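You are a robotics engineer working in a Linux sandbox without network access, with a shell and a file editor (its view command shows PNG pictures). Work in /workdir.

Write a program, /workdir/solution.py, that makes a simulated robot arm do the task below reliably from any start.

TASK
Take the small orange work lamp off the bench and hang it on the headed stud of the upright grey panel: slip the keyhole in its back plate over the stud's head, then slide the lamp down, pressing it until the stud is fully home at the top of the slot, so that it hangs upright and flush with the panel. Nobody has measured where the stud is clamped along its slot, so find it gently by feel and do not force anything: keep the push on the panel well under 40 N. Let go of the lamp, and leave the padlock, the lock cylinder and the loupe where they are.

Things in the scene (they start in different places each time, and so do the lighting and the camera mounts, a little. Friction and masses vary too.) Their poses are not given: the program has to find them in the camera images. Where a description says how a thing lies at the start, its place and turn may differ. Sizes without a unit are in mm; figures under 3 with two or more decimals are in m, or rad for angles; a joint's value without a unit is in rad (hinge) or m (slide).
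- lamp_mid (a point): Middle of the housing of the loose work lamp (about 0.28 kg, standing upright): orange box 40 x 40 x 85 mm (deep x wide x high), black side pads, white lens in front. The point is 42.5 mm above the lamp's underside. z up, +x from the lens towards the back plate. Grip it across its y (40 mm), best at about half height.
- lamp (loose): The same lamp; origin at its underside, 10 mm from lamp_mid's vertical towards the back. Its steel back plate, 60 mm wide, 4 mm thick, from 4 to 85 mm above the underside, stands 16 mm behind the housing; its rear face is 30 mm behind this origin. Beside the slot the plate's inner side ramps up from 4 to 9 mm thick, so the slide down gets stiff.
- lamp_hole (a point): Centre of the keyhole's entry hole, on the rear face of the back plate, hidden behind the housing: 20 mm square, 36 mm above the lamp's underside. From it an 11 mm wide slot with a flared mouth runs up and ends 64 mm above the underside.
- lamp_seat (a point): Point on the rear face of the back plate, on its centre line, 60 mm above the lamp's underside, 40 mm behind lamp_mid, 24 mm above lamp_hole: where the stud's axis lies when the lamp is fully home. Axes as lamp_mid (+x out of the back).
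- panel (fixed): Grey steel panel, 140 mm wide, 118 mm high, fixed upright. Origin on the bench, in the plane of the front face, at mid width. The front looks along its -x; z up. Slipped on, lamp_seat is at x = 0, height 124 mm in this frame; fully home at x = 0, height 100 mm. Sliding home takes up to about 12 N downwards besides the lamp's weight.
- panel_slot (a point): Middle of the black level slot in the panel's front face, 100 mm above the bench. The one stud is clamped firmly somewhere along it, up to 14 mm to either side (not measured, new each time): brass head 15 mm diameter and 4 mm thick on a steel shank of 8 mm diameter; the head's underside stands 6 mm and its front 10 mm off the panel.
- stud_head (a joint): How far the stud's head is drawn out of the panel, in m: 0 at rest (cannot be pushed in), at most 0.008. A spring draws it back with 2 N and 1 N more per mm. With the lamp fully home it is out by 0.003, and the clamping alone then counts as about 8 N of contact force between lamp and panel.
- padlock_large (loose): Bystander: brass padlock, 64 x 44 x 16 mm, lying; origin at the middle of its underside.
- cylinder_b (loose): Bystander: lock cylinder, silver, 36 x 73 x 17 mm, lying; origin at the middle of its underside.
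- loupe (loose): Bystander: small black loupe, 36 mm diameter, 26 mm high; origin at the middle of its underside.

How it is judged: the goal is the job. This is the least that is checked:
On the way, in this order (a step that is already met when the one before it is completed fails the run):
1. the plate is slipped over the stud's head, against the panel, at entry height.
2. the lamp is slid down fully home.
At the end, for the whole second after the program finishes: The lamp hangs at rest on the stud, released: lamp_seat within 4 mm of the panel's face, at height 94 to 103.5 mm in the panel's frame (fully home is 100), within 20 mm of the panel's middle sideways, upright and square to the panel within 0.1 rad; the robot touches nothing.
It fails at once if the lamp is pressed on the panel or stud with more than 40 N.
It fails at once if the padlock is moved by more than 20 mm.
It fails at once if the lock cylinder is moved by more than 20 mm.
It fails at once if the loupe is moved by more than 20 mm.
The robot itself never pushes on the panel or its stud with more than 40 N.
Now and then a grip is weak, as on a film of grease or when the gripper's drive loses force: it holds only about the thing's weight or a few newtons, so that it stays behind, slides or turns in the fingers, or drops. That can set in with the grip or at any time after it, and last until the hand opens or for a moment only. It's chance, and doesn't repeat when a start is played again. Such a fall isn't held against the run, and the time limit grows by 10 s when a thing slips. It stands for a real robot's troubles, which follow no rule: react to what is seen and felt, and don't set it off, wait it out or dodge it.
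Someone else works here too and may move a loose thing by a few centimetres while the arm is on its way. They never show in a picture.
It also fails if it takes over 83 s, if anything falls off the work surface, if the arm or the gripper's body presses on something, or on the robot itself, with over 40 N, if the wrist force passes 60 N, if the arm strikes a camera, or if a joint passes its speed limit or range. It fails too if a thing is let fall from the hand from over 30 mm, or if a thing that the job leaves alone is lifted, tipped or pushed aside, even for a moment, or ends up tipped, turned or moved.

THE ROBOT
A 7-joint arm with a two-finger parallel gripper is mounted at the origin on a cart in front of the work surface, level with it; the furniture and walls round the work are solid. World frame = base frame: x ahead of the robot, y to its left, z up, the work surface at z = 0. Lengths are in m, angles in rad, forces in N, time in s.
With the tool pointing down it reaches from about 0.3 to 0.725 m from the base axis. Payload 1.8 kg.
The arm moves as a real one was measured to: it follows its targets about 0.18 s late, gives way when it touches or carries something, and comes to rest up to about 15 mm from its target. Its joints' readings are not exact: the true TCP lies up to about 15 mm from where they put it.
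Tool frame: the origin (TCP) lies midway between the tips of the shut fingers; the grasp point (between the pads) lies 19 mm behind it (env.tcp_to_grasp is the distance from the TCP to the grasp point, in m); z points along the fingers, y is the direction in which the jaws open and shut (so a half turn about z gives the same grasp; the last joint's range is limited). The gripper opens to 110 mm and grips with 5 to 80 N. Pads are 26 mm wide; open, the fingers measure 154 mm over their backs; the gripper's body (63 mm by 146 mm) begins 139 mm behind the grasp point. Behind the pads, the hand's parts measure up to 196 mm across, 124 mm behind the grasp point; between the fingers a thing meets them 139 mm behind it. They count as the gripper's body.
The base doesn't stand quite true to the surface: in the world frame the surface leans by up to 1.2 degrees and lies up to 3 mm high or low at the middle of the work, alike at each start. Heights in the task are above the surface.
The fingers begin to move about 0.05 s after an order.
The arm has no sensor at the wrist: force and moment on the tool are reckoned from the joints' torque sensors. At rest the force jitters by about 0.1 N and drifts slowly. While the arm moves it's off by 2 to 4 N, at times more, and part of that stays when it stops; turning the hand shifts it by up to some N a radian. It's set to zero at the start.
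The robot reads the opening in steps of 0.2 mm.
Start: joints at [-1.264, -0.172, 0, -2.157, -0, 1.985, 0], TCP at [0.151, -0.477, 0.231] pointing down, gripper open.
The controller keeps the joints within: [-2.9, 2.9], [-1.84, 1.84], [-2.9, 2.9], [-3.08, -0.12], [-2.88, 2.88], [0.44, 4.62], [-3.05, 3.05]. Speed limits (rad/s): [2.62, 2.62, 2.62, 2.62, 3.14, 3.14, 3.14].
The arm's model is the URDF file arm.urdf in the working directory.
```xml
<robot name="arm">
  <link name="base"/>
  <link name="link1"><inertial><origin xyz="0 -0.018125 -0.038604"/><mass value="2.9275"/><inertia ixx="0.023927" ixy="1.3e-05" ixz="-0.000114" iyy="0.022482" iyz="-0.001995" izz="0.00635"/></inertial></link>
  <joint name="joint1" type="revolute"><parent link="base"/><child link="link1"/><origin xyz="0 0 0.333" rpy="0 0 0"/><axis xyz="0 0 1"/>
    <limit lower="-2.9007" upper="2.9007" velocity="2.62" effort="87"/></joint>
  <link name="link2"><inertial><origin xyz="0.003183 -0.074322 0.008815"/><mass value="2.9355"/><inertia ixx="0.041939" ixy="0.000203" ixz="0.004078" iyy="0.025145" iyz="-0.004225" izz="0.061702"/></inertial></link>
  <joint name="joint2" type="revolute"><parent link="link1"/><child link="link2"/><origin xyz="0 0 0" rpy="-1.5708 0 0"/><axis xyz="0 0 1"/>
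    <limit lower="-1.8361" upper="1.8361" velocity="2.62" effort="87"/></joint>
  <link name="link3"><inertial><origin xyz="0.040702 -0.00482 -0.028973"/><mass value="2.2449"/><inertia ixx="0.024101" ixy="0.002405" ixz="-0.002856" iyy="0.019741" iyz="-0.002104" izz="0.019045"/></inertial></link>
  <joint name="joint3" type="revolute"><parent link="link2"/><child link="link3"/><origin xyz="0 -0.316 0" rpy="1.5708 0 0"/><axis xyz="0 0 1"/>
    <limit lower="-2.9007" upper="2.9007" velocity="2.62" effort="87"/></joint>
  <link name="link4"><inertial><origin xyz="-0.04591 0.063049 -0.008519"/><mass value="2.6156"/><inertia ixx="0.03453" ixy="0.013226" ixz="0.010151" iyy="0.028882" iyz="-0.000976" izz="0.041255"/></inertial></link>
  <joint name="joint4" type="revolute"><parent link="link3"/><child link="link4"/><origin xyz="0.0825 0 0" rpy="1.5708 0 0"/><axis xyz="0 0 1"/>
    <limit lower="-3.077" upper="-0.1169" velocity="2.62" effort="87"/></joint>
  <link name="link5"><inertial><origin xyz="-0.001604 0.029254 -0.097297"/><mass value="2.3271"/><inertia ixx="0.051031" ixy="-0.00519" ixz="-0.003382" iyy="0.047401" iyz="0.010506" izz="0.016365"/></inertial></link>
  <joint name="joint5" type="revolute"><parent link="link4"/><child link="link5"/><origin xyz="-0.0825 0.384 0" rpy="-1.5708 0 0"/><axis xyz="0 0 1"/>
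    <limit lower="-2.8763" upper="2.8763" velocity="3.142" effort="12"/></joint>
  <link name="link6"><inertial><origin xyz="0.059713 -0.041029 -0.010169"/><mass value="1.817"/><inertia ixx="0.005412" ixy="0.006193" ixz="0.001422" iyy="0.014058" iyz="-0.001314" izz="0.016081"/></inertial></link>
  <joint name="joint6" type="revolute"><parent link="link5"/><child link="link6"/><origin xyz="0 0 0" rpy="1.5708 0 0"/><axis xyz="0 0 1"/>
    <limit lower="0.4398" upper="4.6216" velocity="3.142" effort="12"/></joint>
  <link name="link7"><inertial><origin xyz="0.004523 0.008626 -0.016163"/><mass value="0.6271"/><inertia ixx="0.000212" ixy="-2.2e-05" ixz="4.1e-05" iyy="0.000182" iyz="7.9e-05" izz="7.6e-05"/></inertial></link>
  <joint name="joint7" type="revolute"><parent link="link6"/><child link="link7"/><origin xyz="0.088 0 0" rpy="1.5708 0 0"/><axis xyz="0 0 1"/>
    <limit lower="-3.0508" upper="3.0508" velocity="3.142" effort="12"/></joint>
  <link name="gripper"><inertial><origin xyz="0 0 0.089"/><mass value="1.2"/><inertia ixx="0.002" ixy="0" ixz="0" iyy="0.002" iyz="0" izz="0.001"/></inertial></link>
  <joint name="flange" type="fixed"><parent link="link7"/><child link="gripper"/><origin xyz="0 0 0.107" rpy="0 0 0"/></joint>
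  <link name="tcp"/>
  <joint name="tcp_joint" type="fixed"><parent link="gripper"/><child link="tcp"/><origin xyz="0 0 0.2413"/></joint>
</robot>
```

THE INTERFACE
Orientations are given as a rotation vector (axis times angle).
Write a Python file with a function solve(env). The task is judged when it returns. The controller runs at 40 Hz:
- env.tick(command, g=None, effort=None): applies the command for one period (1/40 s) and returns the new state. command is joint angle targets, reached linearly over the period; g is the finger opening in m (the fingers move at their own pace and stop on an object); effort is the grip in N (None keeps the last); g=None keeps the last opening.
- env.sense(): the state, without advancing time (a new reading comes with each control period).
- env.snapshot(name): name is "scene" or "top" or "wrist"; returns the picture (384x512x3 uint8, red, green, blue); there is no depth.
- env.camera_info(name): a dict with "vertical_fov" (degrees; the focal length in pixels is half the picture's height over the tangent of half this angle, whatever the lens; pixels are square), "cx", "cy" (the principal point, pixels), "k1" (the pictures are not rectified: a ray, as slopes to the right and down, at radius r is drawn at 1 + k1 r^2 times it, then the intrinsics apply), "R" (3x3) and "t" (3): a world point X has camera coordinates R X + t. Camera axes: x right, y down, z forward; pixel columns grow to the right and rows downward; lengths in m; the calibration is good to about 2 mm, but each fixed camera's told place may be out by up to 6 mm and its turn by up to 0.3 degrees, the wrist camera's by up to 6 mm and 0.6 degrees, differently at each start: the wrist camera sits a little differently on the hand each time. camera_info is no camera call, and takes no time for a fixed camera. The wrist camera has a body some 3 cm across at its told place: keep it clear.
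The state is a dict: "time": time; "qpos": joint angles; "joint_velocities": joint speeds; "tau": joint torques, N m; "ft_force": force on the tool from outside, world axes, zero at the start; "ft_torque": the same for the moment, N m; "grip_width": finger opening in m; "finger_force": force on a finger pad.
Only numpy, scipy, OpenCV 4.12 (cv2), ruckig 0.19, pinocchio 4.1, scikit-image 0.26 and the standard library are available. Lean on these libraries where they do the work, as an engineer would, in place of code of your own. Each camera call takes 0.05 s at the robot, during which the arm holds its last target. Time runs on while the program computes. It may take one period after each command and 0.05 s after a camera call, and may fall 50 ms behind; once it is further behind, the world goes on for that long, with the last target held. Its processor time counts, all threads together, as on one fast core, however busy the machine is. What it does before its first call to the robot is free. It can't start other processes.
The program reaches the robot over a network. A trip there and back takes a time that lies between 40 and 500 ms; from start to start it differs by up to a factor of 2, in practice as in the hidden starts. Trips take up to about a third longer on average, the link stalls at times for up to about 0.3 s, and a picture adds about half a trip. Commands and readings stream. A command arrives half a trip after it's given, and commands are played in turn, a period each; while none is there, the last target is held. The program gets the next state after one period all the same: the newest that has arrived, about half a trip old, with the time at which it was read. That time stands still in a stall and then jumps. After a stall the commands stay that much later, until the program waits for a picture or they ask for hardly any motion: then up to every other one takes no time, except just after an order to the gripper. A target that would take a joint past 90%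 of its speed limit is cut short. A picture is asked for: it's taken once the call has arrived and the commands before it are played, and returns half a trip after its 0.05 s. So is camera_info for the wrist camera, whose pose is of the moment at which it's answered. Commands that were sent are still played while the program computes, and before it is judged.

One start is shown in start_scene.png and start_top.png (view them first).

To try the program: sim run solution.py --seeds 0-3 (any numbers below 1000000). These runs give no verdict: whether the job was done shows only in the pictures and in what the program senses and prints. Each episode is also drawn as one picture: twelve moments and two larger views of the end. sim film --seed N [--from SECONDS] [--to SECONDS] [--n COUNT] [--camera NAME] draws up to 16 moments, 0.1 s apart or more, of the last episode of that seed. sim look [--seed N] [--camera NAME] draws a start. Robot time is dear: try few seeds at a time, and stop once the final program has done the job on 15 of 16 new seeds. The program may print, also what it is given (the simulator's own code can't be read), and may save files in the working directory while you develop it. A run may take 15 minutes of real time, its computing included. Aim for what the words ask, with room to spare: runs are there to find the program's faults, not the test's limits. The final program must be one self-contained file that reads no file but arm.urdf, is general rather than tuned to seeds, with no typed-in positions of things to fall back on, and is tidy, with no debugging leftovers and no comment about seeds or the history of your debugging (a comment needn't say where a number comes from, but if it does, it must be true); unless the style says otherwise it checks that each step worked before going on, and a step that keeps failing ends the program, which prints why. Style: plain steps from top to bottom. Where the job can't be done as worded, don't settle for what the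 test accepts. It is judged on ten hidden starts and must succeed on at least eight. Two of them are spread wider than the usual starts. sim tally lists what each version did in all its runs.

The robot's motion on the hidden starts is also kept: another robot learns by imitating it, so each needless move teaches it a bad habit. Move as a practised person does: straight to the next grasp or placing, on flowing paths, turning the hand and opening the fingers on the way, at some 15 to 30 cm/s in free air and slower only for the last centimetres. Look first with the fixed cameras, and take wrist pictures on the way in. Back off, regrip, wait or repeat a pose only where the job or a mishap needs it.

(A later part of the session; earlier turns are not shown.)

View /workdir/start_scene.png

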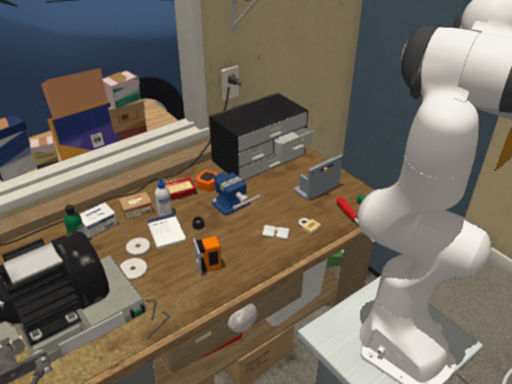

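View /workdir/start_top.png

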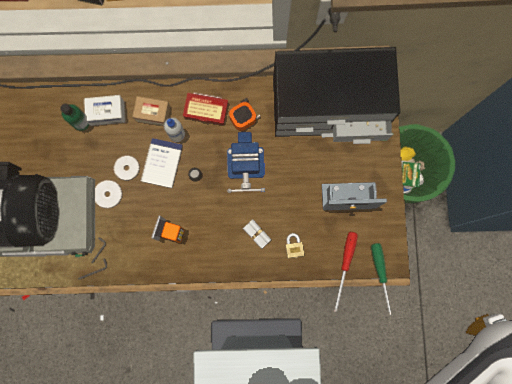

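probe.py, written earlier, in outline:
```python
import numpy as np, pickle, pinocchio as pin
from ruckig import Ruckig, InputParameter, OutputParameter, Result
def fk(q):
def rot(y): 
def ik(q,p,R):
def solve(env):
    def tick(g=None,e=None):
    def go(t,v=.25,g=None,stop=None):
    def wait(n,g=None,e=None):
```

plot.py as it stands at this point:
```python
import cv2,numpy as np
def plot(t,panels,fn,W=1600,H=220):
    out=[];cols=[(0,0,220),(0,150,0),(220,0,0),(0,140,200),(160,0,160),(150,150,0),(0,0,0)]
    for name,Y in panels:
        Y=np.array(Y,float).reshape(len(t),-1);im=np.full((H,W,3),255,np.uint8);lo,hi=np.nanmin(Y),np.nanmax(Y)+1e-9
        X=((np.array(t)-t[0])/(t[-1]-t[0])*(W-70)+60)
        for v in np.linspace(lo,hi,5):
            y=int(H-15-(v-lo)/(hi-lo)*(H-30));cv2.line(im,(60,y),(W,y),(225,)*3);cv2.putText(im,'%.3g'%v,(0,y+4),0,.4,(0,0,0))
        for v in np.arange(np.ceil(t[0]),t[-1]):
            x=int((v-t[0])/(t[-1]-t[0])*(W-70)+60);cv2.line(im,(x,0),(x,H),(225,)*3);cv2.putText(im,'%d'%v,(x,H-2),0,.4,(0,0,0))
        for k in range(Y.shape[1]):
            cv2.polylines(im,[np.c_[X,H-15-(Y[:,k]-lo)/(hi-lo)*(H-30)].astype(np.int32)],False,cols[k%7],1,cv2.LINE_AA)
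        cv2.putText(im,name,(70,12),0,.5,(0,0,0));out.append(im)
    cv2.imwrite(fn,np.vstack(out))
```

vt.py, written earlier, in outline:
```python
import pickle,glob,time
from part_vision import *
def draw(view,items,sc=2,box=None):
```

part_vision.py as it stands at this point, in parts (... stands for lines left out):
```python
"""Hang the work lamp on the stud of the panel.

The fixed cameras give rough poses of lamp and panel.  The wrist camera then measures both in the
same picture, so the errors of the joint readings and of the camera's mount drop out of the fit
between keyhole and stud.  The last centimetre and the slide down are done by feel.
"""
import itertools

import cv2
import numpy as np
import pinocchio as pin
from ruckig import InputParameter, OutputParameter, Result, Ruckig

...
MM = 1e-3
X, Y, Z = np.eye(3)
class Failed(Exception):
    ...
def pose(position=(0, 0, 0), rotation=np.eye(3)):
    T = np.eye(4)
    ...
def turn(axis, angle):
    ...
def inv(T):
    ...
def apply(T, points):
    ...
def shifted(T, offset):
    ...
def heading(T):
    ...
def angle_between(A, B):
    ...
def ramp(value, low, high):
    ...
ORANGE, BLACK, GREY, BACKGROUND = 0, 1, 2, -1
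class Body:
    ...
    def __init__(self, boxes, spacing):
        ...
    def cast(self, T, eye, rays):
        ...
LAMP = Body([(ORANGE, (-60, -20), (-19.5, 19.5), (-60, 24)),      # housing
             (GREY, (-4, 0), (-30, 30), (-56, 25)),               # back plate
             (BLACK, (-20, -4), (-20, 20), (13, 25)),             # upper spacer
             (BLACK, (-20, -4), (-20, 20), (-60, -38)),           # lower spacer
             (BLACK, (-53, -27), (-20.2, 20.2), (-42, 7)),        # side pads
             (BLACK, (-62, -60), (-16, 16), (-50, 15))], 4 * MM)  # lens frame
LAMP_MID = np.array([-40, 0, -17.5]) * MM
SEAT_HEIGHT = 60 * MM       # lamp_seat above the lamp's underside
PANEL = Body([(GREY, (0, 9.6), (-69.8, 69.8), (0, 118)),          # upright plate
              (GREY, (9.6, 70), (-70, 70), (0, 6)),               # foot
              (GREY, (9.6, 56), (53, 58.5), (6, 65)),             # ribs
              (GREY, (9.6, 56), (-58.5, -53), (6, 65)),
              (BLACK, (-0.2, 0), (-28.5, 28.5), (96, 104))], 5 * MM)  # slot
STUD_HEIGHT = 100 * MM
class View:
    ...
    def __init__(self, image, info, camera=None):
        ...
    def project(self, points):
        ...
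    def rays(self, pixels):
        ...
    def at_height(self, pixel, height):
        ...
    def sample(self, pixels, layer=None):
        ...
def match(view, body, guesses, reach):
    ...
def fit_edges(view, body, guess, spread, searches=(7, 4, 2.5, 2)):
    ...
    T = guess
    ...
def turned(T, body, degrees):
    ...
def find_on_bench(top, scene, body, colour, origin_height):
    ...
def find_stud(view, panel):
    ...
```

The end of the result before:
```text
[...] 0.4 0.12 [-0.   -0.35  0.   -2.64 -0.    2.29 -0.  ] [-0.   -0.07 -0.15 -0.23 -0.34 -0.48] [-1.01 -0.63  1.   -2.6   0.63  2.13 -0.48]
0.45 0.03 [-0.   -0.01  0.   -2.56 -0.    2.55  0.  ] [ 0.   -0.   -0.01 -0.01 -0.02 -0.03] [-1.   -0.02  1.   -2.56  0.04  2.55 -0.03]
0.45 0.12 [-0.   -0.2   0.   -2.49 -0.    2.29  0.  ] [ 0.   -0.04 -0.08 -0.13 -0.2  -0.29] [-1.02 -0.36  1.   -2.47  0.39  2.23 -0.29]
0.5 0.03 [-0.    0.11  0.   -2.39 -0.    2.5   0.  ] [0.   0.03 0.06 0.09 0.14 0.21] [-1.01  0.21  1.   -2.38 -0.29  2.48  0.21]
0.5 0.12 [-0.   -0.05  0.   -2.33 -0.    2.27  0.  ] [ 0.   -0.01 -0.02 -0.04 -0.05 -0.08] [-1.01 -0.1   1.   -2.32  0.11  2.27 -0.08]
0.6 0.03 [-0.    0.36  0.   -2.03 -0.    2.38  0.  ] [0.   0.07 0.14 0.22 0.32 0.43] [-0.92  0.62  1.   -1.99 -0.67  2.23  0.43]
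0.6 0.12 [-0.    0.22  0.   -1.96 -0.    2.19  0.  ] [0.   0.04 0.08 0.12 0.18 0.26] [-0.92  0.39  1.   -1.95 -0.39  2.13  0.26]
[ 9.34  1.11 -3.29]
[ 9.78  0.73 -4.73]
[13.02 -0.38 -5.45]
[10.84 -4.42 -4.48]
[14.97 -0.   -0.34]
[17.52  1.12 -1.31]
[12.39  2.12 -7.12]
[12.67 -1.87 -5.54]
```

```bash
cd /workdir; cat > part_arm.py <<'E'


# ------------------------------------------------------------------ moving

DT = 1 / 40
DOWN = np.diag([1.0, -1.0, -1.0])       # the tool pointing down, its x along the world's
FAST, SLOW, CREEP = 0.28, 0.12, 0.025   # m/s

# The arm acts as a spring in the joints plus one at the flange, with dry friction in each joint.
JOINT_SPRING = np.array([40, 30, 50, 25, 35, 25, 10.0])
FLANGE_SPRING = np.array([330, 330, 330, 12, 12, 12.0])
FRICTION = np.array([0.75, 1.05, 0.7, 1.1, 0.93, 0.42, 0.46])
TORQUE_BIAS = np.array([-0.07, 0.09, -0.14, -0.17, 0, -0.14, -0.11])
LEAD = 0.11                 # s by which targets run ahead, to make up for the arm's damping
WRIST_LIMIT = 3.0           # furthest planned turn of the last joint
WRIST_LEVER = 0.33          # from the point that moments are given about to the grasp point
FINGER_CORNER = np.array([13, 0, -4]) * MM  # midway between the fingertips' corners as pictured
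PICTURE_AGE = 0.03          # s by which a picture is older than the state that comes with it


class Move:
    """One straight, jerk-limited change of (x, y, z, roll, pitch, yaw), from rest to rest."""

    def __init__(self, change, speed):
        self.change, self.time = change, 0.0
        length, angle = np.linalg.norm(change[:3]) + 1e-6, np.linalg.norm(change[3:]) + 1e-6
        limits = InputParameter(1)
        limits.current_position, limits.target_position = [0.0], [1.0]
        limits.max_velocity = [min(speed / length, 1.6 / angle)]
        limits.max_acceleration = [min(0.6 / length, 3.0 / angle)]
        limits.max_jerk = [min(3.0 / length, 15.0 / angle, 2000)]
        self.path = Trajectory(1)
        Ruckig(1).calculate(limits, self.path)

    def time_left(self):
        return self.path.duration - self.time

    def still_to_go(self):
        return self.change * (1 - self.path.at_time(min(self.time, self.path.duration))[0][0])


class Arm:
    """Follows tool poses despite the joints' friction.  Moves that overlap in time add up, which
    rounds corners and lets a correction flow into a move that is under way."""

    def __init__(self, env):
        self.env = env
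        self.model = pin.buildModelFromUrdf("arm.urdf")
        self.data = self.model.createData()
        self.tcp, self.flange = self.model.getFrameId("tcp"), self.model.getFrameId("gripper")
        self.state = env.sense()
        self.joints = self.state["qpos"].copy()
        self.goal, self.moves = self.coordinates(self.tool()), []
        self.opening, self.effort = self.state["grip_width"], 80.0
        self.weight = 0.0                   # of what the hand carries
        self.push = np.zeros(3)             # force to exert on top of that
        self.yielding = np.zeros((0, 3))    # directions left to the contact, not to the servo
        self.trim = np.zeros(7)

        self.lens = env.camera_info("wrist")
        self.mount = inv(self.tool()) @ inv(pose(self.lens["t"], self.lens["R"]))
        trip = env.sense()["time"] - self.state["time"]
        self.sent = deque([self.joints], maxlen=3 + round(min(trip, 0.5) / DT))

    def tool(self, joints=None):
        """Pose of the TCP, by the latest joint readings unless joints are given."""
        pin.framesForwardKinematics(self.model, self.data, self.state["qpos"] if joints is None else joints)
        return self.data.oMf[self.tcp].homogeneous

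    def jacobian(self, frame):
        return pin.computeFrameJacobian(self.model, self.data, self.joints, frame, pin.LOCAL_WORLD_ALIGNED)

    @staticmethod
    def coordinates(T):
        return np.r_[T[:3, 3], pin.rpy.matrixToRpy(T[:3, :3] @ DOWN)]

    def move(self, T, speed):
        """Start towards the tool pose T, turning the way that the last joint has room for."""
        goal = self.coordinates(T)
        azimuth = np.arctan2(goal[1], goal[0])
        goal[5] += 2 * np.pi * round((self.goal[5] - goal[5]) / (2 * np.pi))
        if abs(goal[5] - azimuth) > np.pi + 0.08:
            goal[5] -= 2 * np.pi * np.sign(goal[5] - azimuth)
        goal[5] = np.clip(goal[5], azimuth - WRIST_LIMIT, azimuth + WRIST_LIMIT)
        self.moves.append(Move(goal - self.goal, speed))
        self.goal = goal

    def planned(self):
        return self.goal - sum(move.still_to_go() for move in self.moves)

    def halt(self):
        self.goal, self.moves = self.planned(), []

    def tick(self):
        for move in self.moves:
            move.time += DT
        self.moves = [move for move in self.moves if move.time_left() > 0]
        place = self.planned()
        rotation = pin.rpy.rpyToMatrix(place[3:]) @ DOWN
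        before = self.joints
        for _ in range(2):      # inverse kinematics, with the third joint kept at zero
            T, J = self.tool(self.joints), self.jacobian(self.tcp)
            miss = np.r_[place[:3] - T[:3, 3], pin.log3(rotation @ T[:3, :3].T), -self.joints[2]]
            self.joints = self.joints + np.linalg.solve(np.vstack([J, np.eye(7)[2]]), miss)
        speeds = (self.joints - before) / DT
        self.sent.append(self.joints)

        error = self.sent[0] - self.state["qpos"]
        along = self.yielding.T @ self.yielding @ J[:3] @ error
        error -= np.linalg.solve(np.vstack([J, np.eye(7)[2]]), np.r_[along, np.zeros(4)])
        if np.abs(speeds).max() < 0.25 and not len(self.yielding):
            self.trim = np.clip(self.trim + 3 * DT * np.clip(error, -0.004, 0.004), -0.025, 0.025)
        else:
            self.trim *= 1 if len(self.yielding) else 0.95
        torque = (0.9 * FRICTION * np.clip(speeds / 0.02 + error / 0.003, -1, 1) + TORQUE_BIAS
                  + J[:3].T @ (self.push + self.weight * Z))
        F = self.jacobian(self.flange)
        spring = np.diag(JOINT_SPRING) + (F.T * FLANGE_SPRING) @ F
        target = self.joints + LEAD * speeds + self.trim + np.linalg.solve(spring, torque)
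        target = np.clip(target, self.model.lowerPositionLimit + 0.02, self.model.upperPositionLimit - 0.02)
        self.state = self.env.tick(target, self.opening, self.effort)

    def run(self, until_left=0.0, stop=None):
        """Play the moves until they have that many seconds left.  False if `stop` cut them short."""
        while any(move.time_left() > until_left for move in self.moves):
            self.tick()
            if stop is not None and stop():
                self.halt()
                return False
        return True

    def wait(self, seconds, until=lambda: False):
        """Go on for at most that long.  True if `until` came true first."""
        for _ in range(round(seconds / DT)):
            if until():
                return True
            self.tick()
        return False

    def set_opening(self, width, seconds):
        for self.opening in np.linspace(self.opening, width, round(seconds / DT) + 1)[1:]:
            self.tick()

    def look(self):
        """A wrist picture, and the tool's pose when it was taken."""
        image = self.env.snapshot("wrist")
        self.state = self.env.sense()
        self.sent.extend([self.joints] * 3)
        tool = self.tool(self.state["qpos"] - PICTURE_AGE * self.state["joint_velocities"])
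        return View(image, self.lens, tool @ self.mount), tool

    def correct_mount(self):
        """Shift the wrist camera's told place so that the open fingertips appear where they are."""
        view = View(self.env.snapshot("wrist"), self.lens, self.mount)
        width, rays = self.state["grip_width"], []
        for side in (-1, 1):
            u, v = view.project(FINGER_CORNER + side * Y * width / 2).round().astype(int) - 14
            rows, columns = np.nonzero(cv2.medianBlur(view.saturation[v:v + 29, u:u + 29], 3) > 0.55)
            if not len(rows):
                return
            tip = np.argmin(rows + 0.7 * side * columns)
            ray = view.rays(np.array([u + columns[tip], v + rows[tip]]))
            rays.append(ray / ray[2])
        error = view.eye + (rays[0] + rays[1]) / 2 * width / (rays[1][1] - rays[0][1]) - FINGER_CORNER
        if np.abs(error).max() < 9 * MM:
            self.mount = shifted(self.mount, -error)
E
cat > part_task.py <<'E'


# ------------------------------------------------------------------ the job
GRIP = np.array([-34, 0, -10]) * MM
OPEN = 76 * MM
ON_BENCH = [0.01, 0.01, 0.01, 0.02, 0.02, 0.2]
IN_HAND = [0.01, 0.003, 0.01, 0.02, 0.15, 0.1]
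ENTRY = 123*MM

def solve(env):
    arm = Arm(env)
    top, scene = (View(env.snapshot(name), env.camera_info(name)) for name in ("top", "scene"))
    arm.correct_mount()
    lamp = find_on_bench(top, scene, LAMP, ORANGE, SEAT_HEIGHT)
    panel = find_on_bench(top, scene, PANEL, GREY, 0)
    dbg('rough',lamp,panel)
    grasp = pose(GRIP - Z * env.tcp_to_grasp, DOWN)
    arm.opening = OPEN
    arm.move(shifted(lamp @ grasp, 0.09 * Z), FAST)
    arm.run(0.3)
    view, tool = arm.look()
    s, lamp = match(view, LAMP, turned(lamp, LAMP, (-10, 0, 10)), 0.07)
    lamp, q = fit_edges(view, LAMP, lamp, ON_BENCH)
    dbg('lamp1',lamp,s,q)
    arm.move(shifted(lamp @ grasp, 0.09 * Z), SLOW)
    arm.run(0.4)
    arm.move(lamp @ grasp, SLOW*1.3)
    arm.run(0.2)
    view, tool = arm.look()
    lamp, q = fit_edges(view, LAMP, lamp, ON_BENCH)
    dbg('lamp2',lamp,q)
    arm.move(lamp @ grasp, SLOW)
    arm.run(0.15)
    arm.set_opening(0.034,0.35)
    arm.opening=0
    arm.wait(0.2)
    dbg('closed',inv(arm.tool())@lamp,arm.state['finger_force'],arm.state['grip_width'])
    arm.weight=2.75
    arm.move(shifted(lamp @ grasp, 0.055 * Z), SLOW*1.3)
    arm.run(0.2)
    view, tool = arm.look()
    s, lamp = match(view, LAMP, [tool@inv(grasp)], 0.012)
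    lamp, q = fit_edges(view, LAMP, lamp, IN_HAND)
    held = inv(tool) @ lamp
    dbg('lifted',held,s,q)
    arm.move(panel @ pose([-0.055,0,ENTRY]) @ inv(held), FAST)
    arm.run(0.35)
    view, tool = arm.look()
    s, panel = match(view, PANEL, turned(panel, PANEL, (-4, 0, 4)), 0.04)
    panel, q = fit_edges(view, PANEL, panel, ON_BENCH)
    stud, sq = find_stud(view, panel)
    lamp, ql = fit_edges(view, LAMP, tool@held, IN_HAND)
    held = inv(tool) @ lamp
    dbg('panel1',panel,s,q,stud*1e3,sq,held,ql)
    at=lambda x,z: panel @ pose([x,stud,z]) @ inv(held)
    seat=lambda: (inv(panel)@arm.tool()@held)
    arm.move(at(-0.018,ENTRY), SLOW)
    arm.run(0.05)
    view, tool = arm.look()
    panel, q = fit_edges(view, PANEL, panel, ON_BENCH)
    stud2, sq = find_stud(view, panel)
    lamp, ql = fit_edges(view, LAMP, tool@held, IN_HAND)
    held = inv(tool) @ lamp
    dbg('panel2',panel,q,stud2*1e3,sq,held,ql,inv(panel)@lamp)
    arm.move(at(-0.014,ENTRY), SLOW)
    arm.wait(1.5,lambda: np.hypot(seat()[1,3]-stud,seat()[2,3]-ENTRY)<1*MM)
    dbg('aligned',seat())
    f0=arm.state['ft_force'].copy();m0=arm.state['ft_torque'].copy()
    arm.move(at(0.002,ENTRY), CREEP)
    arm.run()
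    arm.yielding=panel[:3,:1].T
    arm.push=3*panel[:3,0]
    arm.wait(0.3)
    view, tool = arm.look()
    p2, q = fit_edges(view, PANEL, panel, ON_BENCH,(3,2))
    lamp, ql = fit_edges(view, LAMP, tool@held, IN_HAND,(3,2))
    dbg('in',seat(),inv(p2)@lamp,q,ql,(arm.state['ft_force']-f0)@panel[:3,:3],(arm.state['ft_torque']-m0)@panel[:3,:3]/.33)
    if seat()[0,3]<-4*MM: return
    arm.yielding=panel[:3,[0,2]].T
    arm.move(at(0.002,0.096), CREEP)
    press=0
    for i in range(160):
        behind=(inv(panel)@arm.tool(arm.sent[0])@held)[2,3]
        behind=seat()[2,3]-behind
        press=min(press+np.clip(behind-1*MM,0,6*MM)*4000*DT,20)
        arm.push=panel[:3,:3]@[3,0,-press]
        arm.tick()
        f=(arm.state['ft_force']-f0)@panel[:3,:3]
        if not arm.moves and (f[2]>19 or press>=20): break
    arm.wait(.3)
    view, tool = arm.look()
    p2, q = fit_edges(view, PANEL, panel, ON_BENCH,(3,2))
    lamp, ql = fit_edges(view, LAMP, tool@held, IN_HAND,(4,3,2))
    dbg('home',seat(),inv(p2)@lamp,q,ql,f,press,inv(tool)@lamp)
    arm.move(arm.tool(),SLOW)
    arm.weight=0
    for p in np.linspace(arm.push,0,12):
        arm.push=p;arm.tick()
    arm.set_opening(OPEN,0.25)
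    arm.yielding=np.zeros((0,3))
    arm.move(shifted(arm.tool(),0.08*Z),SLOW*1.5)
    arm.run()
    view, tool = arm.look()
    p2, q = fit_edges(view, PANEL, panel, ON_BENCH)
    lamp, ql = fit_edges(view, LAMP, lamp, IN_HAND)
    dbg('end',inv(p2)@lamp,q,ql)
E
cat > wrap.py <<'E'

# ---- development wrapper
import pickle, os, time as _time
np.set_printoptions(precision=1,suppress=True,linewidth=200)
_LOG=[];_PICS=[];_EV=[];_ARM=[None]
def dbg(*a):
    o=[]
    for v in a:
        if isinstance(v,np.ndarray) and v.shape==(4,4):
            R=v[:3,:3]@DOWN if v[2,2]<-.5 else v[:3,:3]
            v=np.r_[v[:3,3]*1e3,np.degrees(pin.rpy.matrixToRpy(R))]
        o.append('%.2f'%v if isinstance(v,(float,np.floating)) else str(v))
    t=_ARM[0].state['time'] if _ARM[0] else 0
    _EV.append((t,a));print('%.2f'%t,*o)
_tick=Arm.tick
def tick(self):
    _ARM[0]=self;_tick(self);_LOG[-1].update(ref=self.joints.copy(),push=self.push.copy(),trim=self.trim.copy())
Arm.tick=tick
_look=Arm.look
def look(self):
    v,t=_look(self);_PICS[-1].update(camera=v.camera,tool=t,info=self.lens,mount=self.mount,n=len(_LOG));return v,t
Arm.look=look
class _Env:
    def __init__(s,e): s.e=e;s.tcp_to_grasp=e.tcp_to_grasp;s.sense=e.sense;s.camera_info=e.camera_info
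    def tick(s,q,g=None,e=None):
        st=s.e.tick(q,g,e);_LOG.append(dict(st,cmd=np.array(q),g=g));return st
    def snapshot(s,n):
        im=s.e.snapshot(n);_PICS.append(dict(name=n,im=im,state=s.e.sense(),info=s.e.camera_info(n) if n!='wrist' else None));return im
_solve=solve
def solve(env):
    key='%05d'%(abs(env.camera_info('top')['t'][1])*1e7%1e5)
    print('key',key)
    try:_solve(_Env(env))
    finally: pickle.dump((_LOG,_PICS,_EV),open('/workdir/d/r_%s.pkl'%key,'wb'))
E
sed -i 's/^import itertools/import itertools\nfrom collections import deque/; s/from ruckig import .*/from ruckig import InputParameter, Ruckig, Trajectory/' part_vision.py
cat part_vision.py part_arm.py part_task.py wrap.py > dev.py; sim run dev.py --seeds 0-3
```

```text
seed 0: ran (13.65 s, 0.33 s of it while the program computed)
  peaks (forces smoothed over 0.04 s; joint_speed as a share of its limit): {'wrist_N': 7.52, 'joint_speed': 0.37}
  printed:
    key 03745
    0.00 rough [ 443.4  340.8   60.     0.     0.  -174. ] [ 568.6 -203.3   -0.     0.     0.   -12. ]
    4.56 lamp1 [ 451.6  345.3   59.8    0.9    0.2 -170.8] 0.79 0.99
    5.67 lamp2 [ 451.2  344.7   56.1    0.8    2.7 -172.5] 0.24
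    6.56 closed [ 33.2   0.3 -27.9  -0.1  -0.1   0.2] 79.45 0.04
    7.37 lifted [ 39.    0.6 -30.    0.4  -0.9  -0.2] 0.81 0.93
    10.13 panel1 [ 571.9 -219.9    7.    -0.4   -0.4  -16.1] 0.89 0.94 9.00 75.82 [ 38.9   0.7 -30.1   0.5  -1.   -0.2] 0.94
    11.05 panel2 [ 570.7 -221.2    9.8   -2.1    0.2  -14.5] 0.53 16.75 65.25 [ 38.9   0.8 -30.1   0.5  -1.   -0.1] 0.94 [-16.1   8.4 123.3   1.8  -0.9  -1.5]
    11.05 aligned [-16.1   8.4 122.8   1.8  -0.9  -1.5]
    12.32 in [-11.3  10.3 118.3  -0.2   1.4   0.2] [-10.2   8.2 118.8   0.4   1.7  -0.6] 0.38 0.90 [-6.5  0.1  0.6] [0.6 6.4 0. ]
seed 1: ran (18.27 s, 0.32 s of it while the program computed)
  peaks (forces smoothed over 0.04 s; joint_speed as a share of its limit): {'wrist_N': 19.05, 'joint_speed': 0.59}
  printed:
    key 61445
    0.00 rough [ 447.2  187.4   60.     0.     0.  -126. ] [ 503.  -251.5   -0.     0.    -0.    12. ]
    4.10 lamp1 [ 466.   184.9   60.4    0.4   -0.1 -126.3] 0.85 0.95
    5.32 lamp2 [ 464.   182.3   56.8    0.4    2.6 -125.6] 0.31
    6.19 closed [ 32.2   0.8 -28.1   0.1  -0.2  -0.1] 79.98 0.04
    6.99 lifted [ 36.3   0.3 -33.    0.2   2.5   0. ] 0.85 0.99
    9.22 panel1 [ 510.6 -270.9    8.    -0.8    0.5   17.6] 0.87 0.83 -5.50 70.02 [ 36.2   0.3 -33.2   0.2   2.4   0.1] 1.00
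    10.18 panel2 [ 510.6 -271.6    5.6   -0.9    0.7   12.9] 0.91 -5.25 31.39 [ 36.2   0.2 -33.1   0.2   2.4   0.1] 0.93 [-15.4  -5.9 128.1  -0.4  -0.6   4.7]
    11.16 aligned [-13.   -4.6 123.5  -0.   -0.1   0.2]
    12.45 in [ -1.3  -4.5 120.9   0.4   0.5  -0.1] [ -0.6  -5.4 119.8   0.9   0.6  -0.1] 0.90 0.76 [-6.5 -0.9  0.5] [ 0.4  4.6 -0.3]
    15.22 home [-1.5 -3.5 98.5  0.6  0.6 -0.1] [-0.1 -5.1 99.4  0.5 -0.9  0.1] 0.87 0.61 [-7.9  2.6 19. ] 13.90 [ 36.7   0.3 -34.7   0.1   3.9   0. ]
    16.95 end [-1.  -5.1 99.6  0.4  1.3  0. ] 0.87 0.65
seed 2: ran (17.89 s, 0.32 s of it while the program computed)
  peaks (forces smoothed over 0.04 s; joint_speed as a share of its limit): {'wrist_N': 19.99, 'joint_speed': 0.59}; upsets: ['lamp was moved 19 mm at 3.4 s']
  printed:
    key 38354
    0.00 rough [ 461.2  183.    60.     0.     0.  -147. ] [ 553.3 -147.4   -0.     0.     0.   -12. ]
    3.98 lamp1 [ 485.9  177.5   59.7    0.4   -0.1 -147.6] 0.77 1.00
    5.21 lamp2 [ 488.9  176.3   59.1    0.5   -2.1 -147.6] 0.20
    6.03 closed [ 33.    0.5 -26.5   0.   -0.2   0.1] 79.89 0.04
    6.82 lifted [ 42.7  -0.3 -27.6  -0.1  -2.1  -0.4] 0.76 0.98
    8.82 panel1 [ 555.2 -157.2    5.9   -1.1   -0.5   -8.2] 0.89 0.88 3.00 84.77 [ 42.5  -0.1 -27.8  -0.1  -2.2  -0.3] 0.98
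    9.76 panel2 [ 553.6 -159.     3.3   -1.4    0.1  -11.8] 0.99 2.75 55.26 [ 42.4  -0.1 -27.2  -0.1  -2.2  -0.2] 0.97 [-16.6   2.9 125.6   0.2  -0.9   3.5]
    10.76 aligned [-14.4   3.9 122.9   0.    0.1   0.1]
    12.02 in [ -2.3   2.5 119.9   0.    0.7  -0.1] [ -0.6   2.8 118.    0.    1.2  -0.1] 0.92 0.72 [-5.9  0.2  0.9] [ 0.1  5.6 -0.3]
    14.91 home [-2.7  3.2 98.3  0.1  0.7 -0.1] [-0.9  3.  97.7 -0.2 -0.3 -0.1] 0.77 0.78 [-7.8  0.6 19. ] 14.98 [ 42.3   0.  -28.2  -0.4  -1.1   0.1]
    16.57 end [  1.    3.  101.8  -0.3  -2.3  -0. ] 0.91 0.77
seed 3: ran (17.62 s, 0.31 s of it while the program computed)
  peaks (forces smoothed over 0.04 s; joint_speed as a share of its limit): {'wrist_N': 8.38, 'joint_speed': 0.51}; upsets: ['lamp was moved 25 mm at 3.1 s']
  printed:
    key 04675
    0.00 rough [ 428.6  259.4   60.     0.     0.  -150. ] [ 544.3 -276.4   -0.     0.    -0.     3. ]
    4.12 lamp1 [ 430.5  294.    59.1    0.5    0.2 -151.9] 0.70 0.73
    9.28 lamp2 [ 429.   293.9   57.8    0.5    0.1 -151.6] 0.12
    9.98 closed [ 33.8  -1.  -27.3   0.   -0.   -2.5] 78.23 0.04
    10.74 lifted [ 41.3  -1.8 -31.1   0.4  -0.2  -3. ] 0.83 0.95
    13.60 panel1 [ 548.8 -292.1    7.4   -0.8    0.2   -0.1] 0.88 0.90 -11.50 87.08 [ 41.1  -1.8 -31.2   0.4  -0.2  -3. ] 0.97
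    14.47 panel2 [ 547.4 -292.8   23.7   -1.6    2.2    2. ] 0.45 -2.75 31.87 [ 41.1  -1.9 -31.3   0.4  -0.2  -3. ] 0.99 [-19.4 -10.2 108.2   0.7  -2.3  -1.8]
    15.05 aligned [-16.6 -10.7 122.7  -0.   -0.   -0. ]
    16.30 in [-10.7 -10.1 117.8   0.6   1.2  -0.1] [-11.4 -11.7 119.3   0.6   1.2  -0.3] 0.29 0.96 [-4.5 -0.1  1.7] [-0.5  7.   0.5]
seed 0 drawn, picture: /workdir/pics/film_15_0.png
seed 1 drawn, picture: /workdir/pics/film_15_1.png
seed 2 drawn, picture: /workdir/pics/film_15_2.png
seed 3 drawn, picture: /workdir/pics/film_15_3.png
4 run
```

```bash
cd /workdir; cat > an.py <<'E'
import pickle,sys,glob
from probe import fk
from plot import plot
from vt import *
def load(k): return pickle.load(open(f'd/r_{k}.pkl','rb'))
def pl(k,t0=0,t1=99,fn='s.png'):
    log,pics,ev=load(k);log=[l for l in log if t0<=l['time']<=t1]
    t=[l['time'] for l in log];P=np.array([fk(l['qpos'])[:3,3] for l in log]);Rf=np.array([fk(l['ref'])[:3,3] for l in log])
    Rd=np.r_[Rf[:1].repeat(4,0),Rf[:-4]]
    R=[np.degrees(pin.log3(fk(l['qpos'])[:3,:3]@fk(log[max(0,i-4)]['ref'])[:3,:3].T)) for i,l in enumerate(log)]
    sp=[np.linalg.norm(fk(l['qpos']+l['joint_velocities']*.001)[:3,3]-p)/.001 for l,p in zip(log,P)]
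    plot(t,[('poserr mm',np.clip((P-Rd)*1e3,-12,12)),('roterr',np.clip(R,-3,3)),('speed',np.c_[sp,np.linalg.norm(np.gradient(Rf,axis=0),axis=1)*40]),('dq mrad',np.clip([(l['qpos']-log[max(0,i-4)]['ref'])*1e3 for i,l in enumerate(log)],-20,20)),('trim',[l['trim']*1e3 for l in log]),('F',[l['ft_force'] for l in log]),('M',[l['ft_torque'] for l in log]),('grip',[(l['grip_width']*1e3,l['finger_force']) for l in log])],fn,H=190)
def sheet(k,fn='t.png'):
    I=[p['im'].copy() for p in load(k)[1] if p['name']=='wrist'][1:];T=[p['state']['time'] for p in load(k)[1] if p['name']=='wrist'][1:]
    for im,t in zip(I,T): cv2.putText(im,'%.2f'%t,(5,20),0,.6,(255,255,255),2)
    I+=[I[0]*0]*(-len(I)%4);cv2.imwrite(fn,np.vstack([np.hstack(I[i:i+4]) for i in range(0,len(I),4)])[...,::-1])
if __name__=='__main__':
    pl(sys.argv[1],*map(float,sys.argv[2:]));sheet(sys.argv[1])
E
cat > tim.py <<'E'
from an import *
ON=[0.01, 0.01, 0.01, 0.05, 0.05, 0.2]
for k in sys.argv[1:]:
    log,pics,ev=load(k);W=[p for p in pics if 'camera' in p]
    P0=[e[1][1] for e in ev if e[1][0]=='panel1'][0];L0=[e[1][1] for e in ev if e[1][0]=='lamp1'][0]
    def fit(p,body,G):
        v=View(p['im'],p['info'],p['camera']);s,T=match(v,body,turned(G,body,range(-8,9,4)),.03);T,q=fit_edges(v,body,T,ON,(7,5,4,3,2));return inv(v.camera)@T,q
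    ref=W[5]['camera']@fit(W[5],PANEL,P0)[0];print(k,show(ref))
    S=sorted({l['time']:l for l in log+[p['state'] for p in W]}.items());ts=np.array([s[0] for s in S]);Q=np.array([s[1]['qpos'] for s in S]);V=np.array([s[1]['joint_velocities'] for s in S])
    from scipy.interpolate import CubicHermiteSpline as H
    f=H(ts,Q,V)
    for i in(3,4):
        p=W[i];C,q=fit(p,PANEL,P0);t=p['state']['time'];print(' pic',i,round(q,2),'dt',round(t-log[p['n']-1]['time'],3),round(log[p['n']]['time']-t,3))
        for a in(0,.025,.05,.075,.1,.15): print('   ',a,show(inv(ref)@fk(f(t-a))@p['mount']@C))
E
python3 tim.py 03745 61445 38354 04675; python3 an.py 61445
```

View /workdir/s.png

View /workdir/t.png

```text
03745 [ 573.1 -210.1    7.    -0.7   -0.2  -13.7]
 pic 3 0.93 dt 0.183 0.033
    0 [  1.5 -15.2  -0.2   0.2  -0.1  -3.6]
    0.025 [  1.2 -10.4  -0.1   0.2  -0.1  -2.6]
    0.05 [ 0.9 -5.1 -0.   0.2 -0.1 -1.4]
    0.075 [ 0.4  0.8 -0.   0.2 -0.1 -0.1]
    0.1 [-0.1  7.2 -0.   0.2 -0.1  1.3]
    0.15 [-1.5 21.5 -0.2  0.2 -0.   4.5]
 pic 4 0.85 dt 0.158 0.025
    0 [ 0.7 -0.4 -2.4 -0.1  0.1 -0.1]
    0.025 [ 0.7 -0.4 -1.9 -0.1  0.1 -0.1]
    0.05 [ 0.5 -0.3 -1.4 -0.1  0.  -0.1]
    0.075 [ 0.  -0.1 -1.  -0.1 -0.  -0.1]
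    0.1 [-0.8  0.  -0.6 -0.  -0.  -0. ]
    0.15 [-3.3  0.3 -0.2 -0.  -0.1  0.1]
61445 [ 510.  -270.7    6.6   -0.9    0.5   12.8]
 pic 3 0.82 dt 0.158 0.025
    0 [ 0.2 -0.8  1.2 -0.  -0.1  6.7]
    0.025 [ 0.5 -0.4  1.4 -0.1 -0.1  5. ]
    0.05 [ 0.7  0.1  1.5 -0.1 -0.1  3. ]
    0.075 [ 1.   0.8  1.6 -0.1 -0.1  0.9]
    0.1 [ 1.2  1.9  1.7 -0.1 -0.  -1.3]
    0.15 [ 1.8  5.3  1.7 -0.1 -0.  -5.8]
 pic 4 0.91 dt 0.158 0.025
    0 [ 0.3 -1.  -1.6  0.   0.2  0.2]
    0.025 [ 0.3 -0.9 -1.1 -0.   0.2  0.2]
    0.05 [ 0.2 -0.7 -0.6 -0.1  0.1  0.1]
    0.075 [-0.2 -0.3 -0.2 -0.1  0.1  0.1]
    0.1 [-0.8  0.3  0.1 -0.1  0.1  0. ]
    0.15 [-2.9  1.9  0.5 -0.1  0.  -0.2]
38354 [ 553.  -159.     5.2   -1.3   -0.3  -12. ]
 pic 3 0.88 dt 0.133 0.025
    0 [ 2.3  3.8  0.8  0.2 -0.3  6.4]
    0.025 [ 1.9  2.6  0.7  0.2 -0.2  4.3]
    0.05 [ 1.4  1.9  0.7  0.2 -0.2  2.3]
    0.075 [ 0.7  1.6  0.6  0.3 -0.1  0.3]
    0.1 [-0.1  1.8  0.5  0.3 -0.1 -1.7]
    0.15 [-2.   3.3  0.2  0.3 -0.  -5.5]
 pic 4 0.99 dt 0.208 0.025
    0 [ 0.3  0.2 -2.4 -0.1  0.6  0.2]
    0.025 [ 0.5  0.2 -1.9 -0.1  0.5  0.2]
    0.05 [ 0.6  0.1 -1.5 -0.1  0.5  0.2]
    0.075 [ 0.6  0.1 -1.  -0.1  0.4  0.2]
    0.1 [ 0.4  0.  -0.5 -0.1  0.4  0.1]
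    0.15 [-0.6  0.1  0.4 -0.1  0.3  0. ]
04675 [ 548.9 -281.9    7.2   -1.3    0.3    2.2]
 pic 3 0.9 dt 0.208 0.025
    0 [ -1.  -15.6  -0.3   0.5   0.   -3.4]
    0.025 [ -0.5 -10.8  -0.    0.5  -0.   -2.4]
    0.05 [ 0.1 -5.4  0.2  0.4 -0.1 -1.2]
    0.075 [ 0.7  0.7  0.5  0.4 -0.1  0. ]
    0.1 [ 1.4  7.4  0.7  0.4 -0.1  1.4]
    0.15 [ 2.7 22.4  1.1  0.4 -0.2  4.5]
 pic 4 0.84 dt 0.117 0.025
    0 [ 0.7 -0.7 -0.8  0.3  0.1 -0. ]
    0.025 [ 0.6 -0.4 -0.3  0.3  0.   0. ]
    0.05 [ 0.1  0.1  0.1  0.3 -0.   0. ]
    0.075 [-0.6  0.7  0.4  0.3 -0.   0.1]
    0.1 [-1.7  1.6  0.6  0.3 -0.1  0.2]
    0.15 [-4.9  3.6  0.7  0.3 -0.1  0.3]
```

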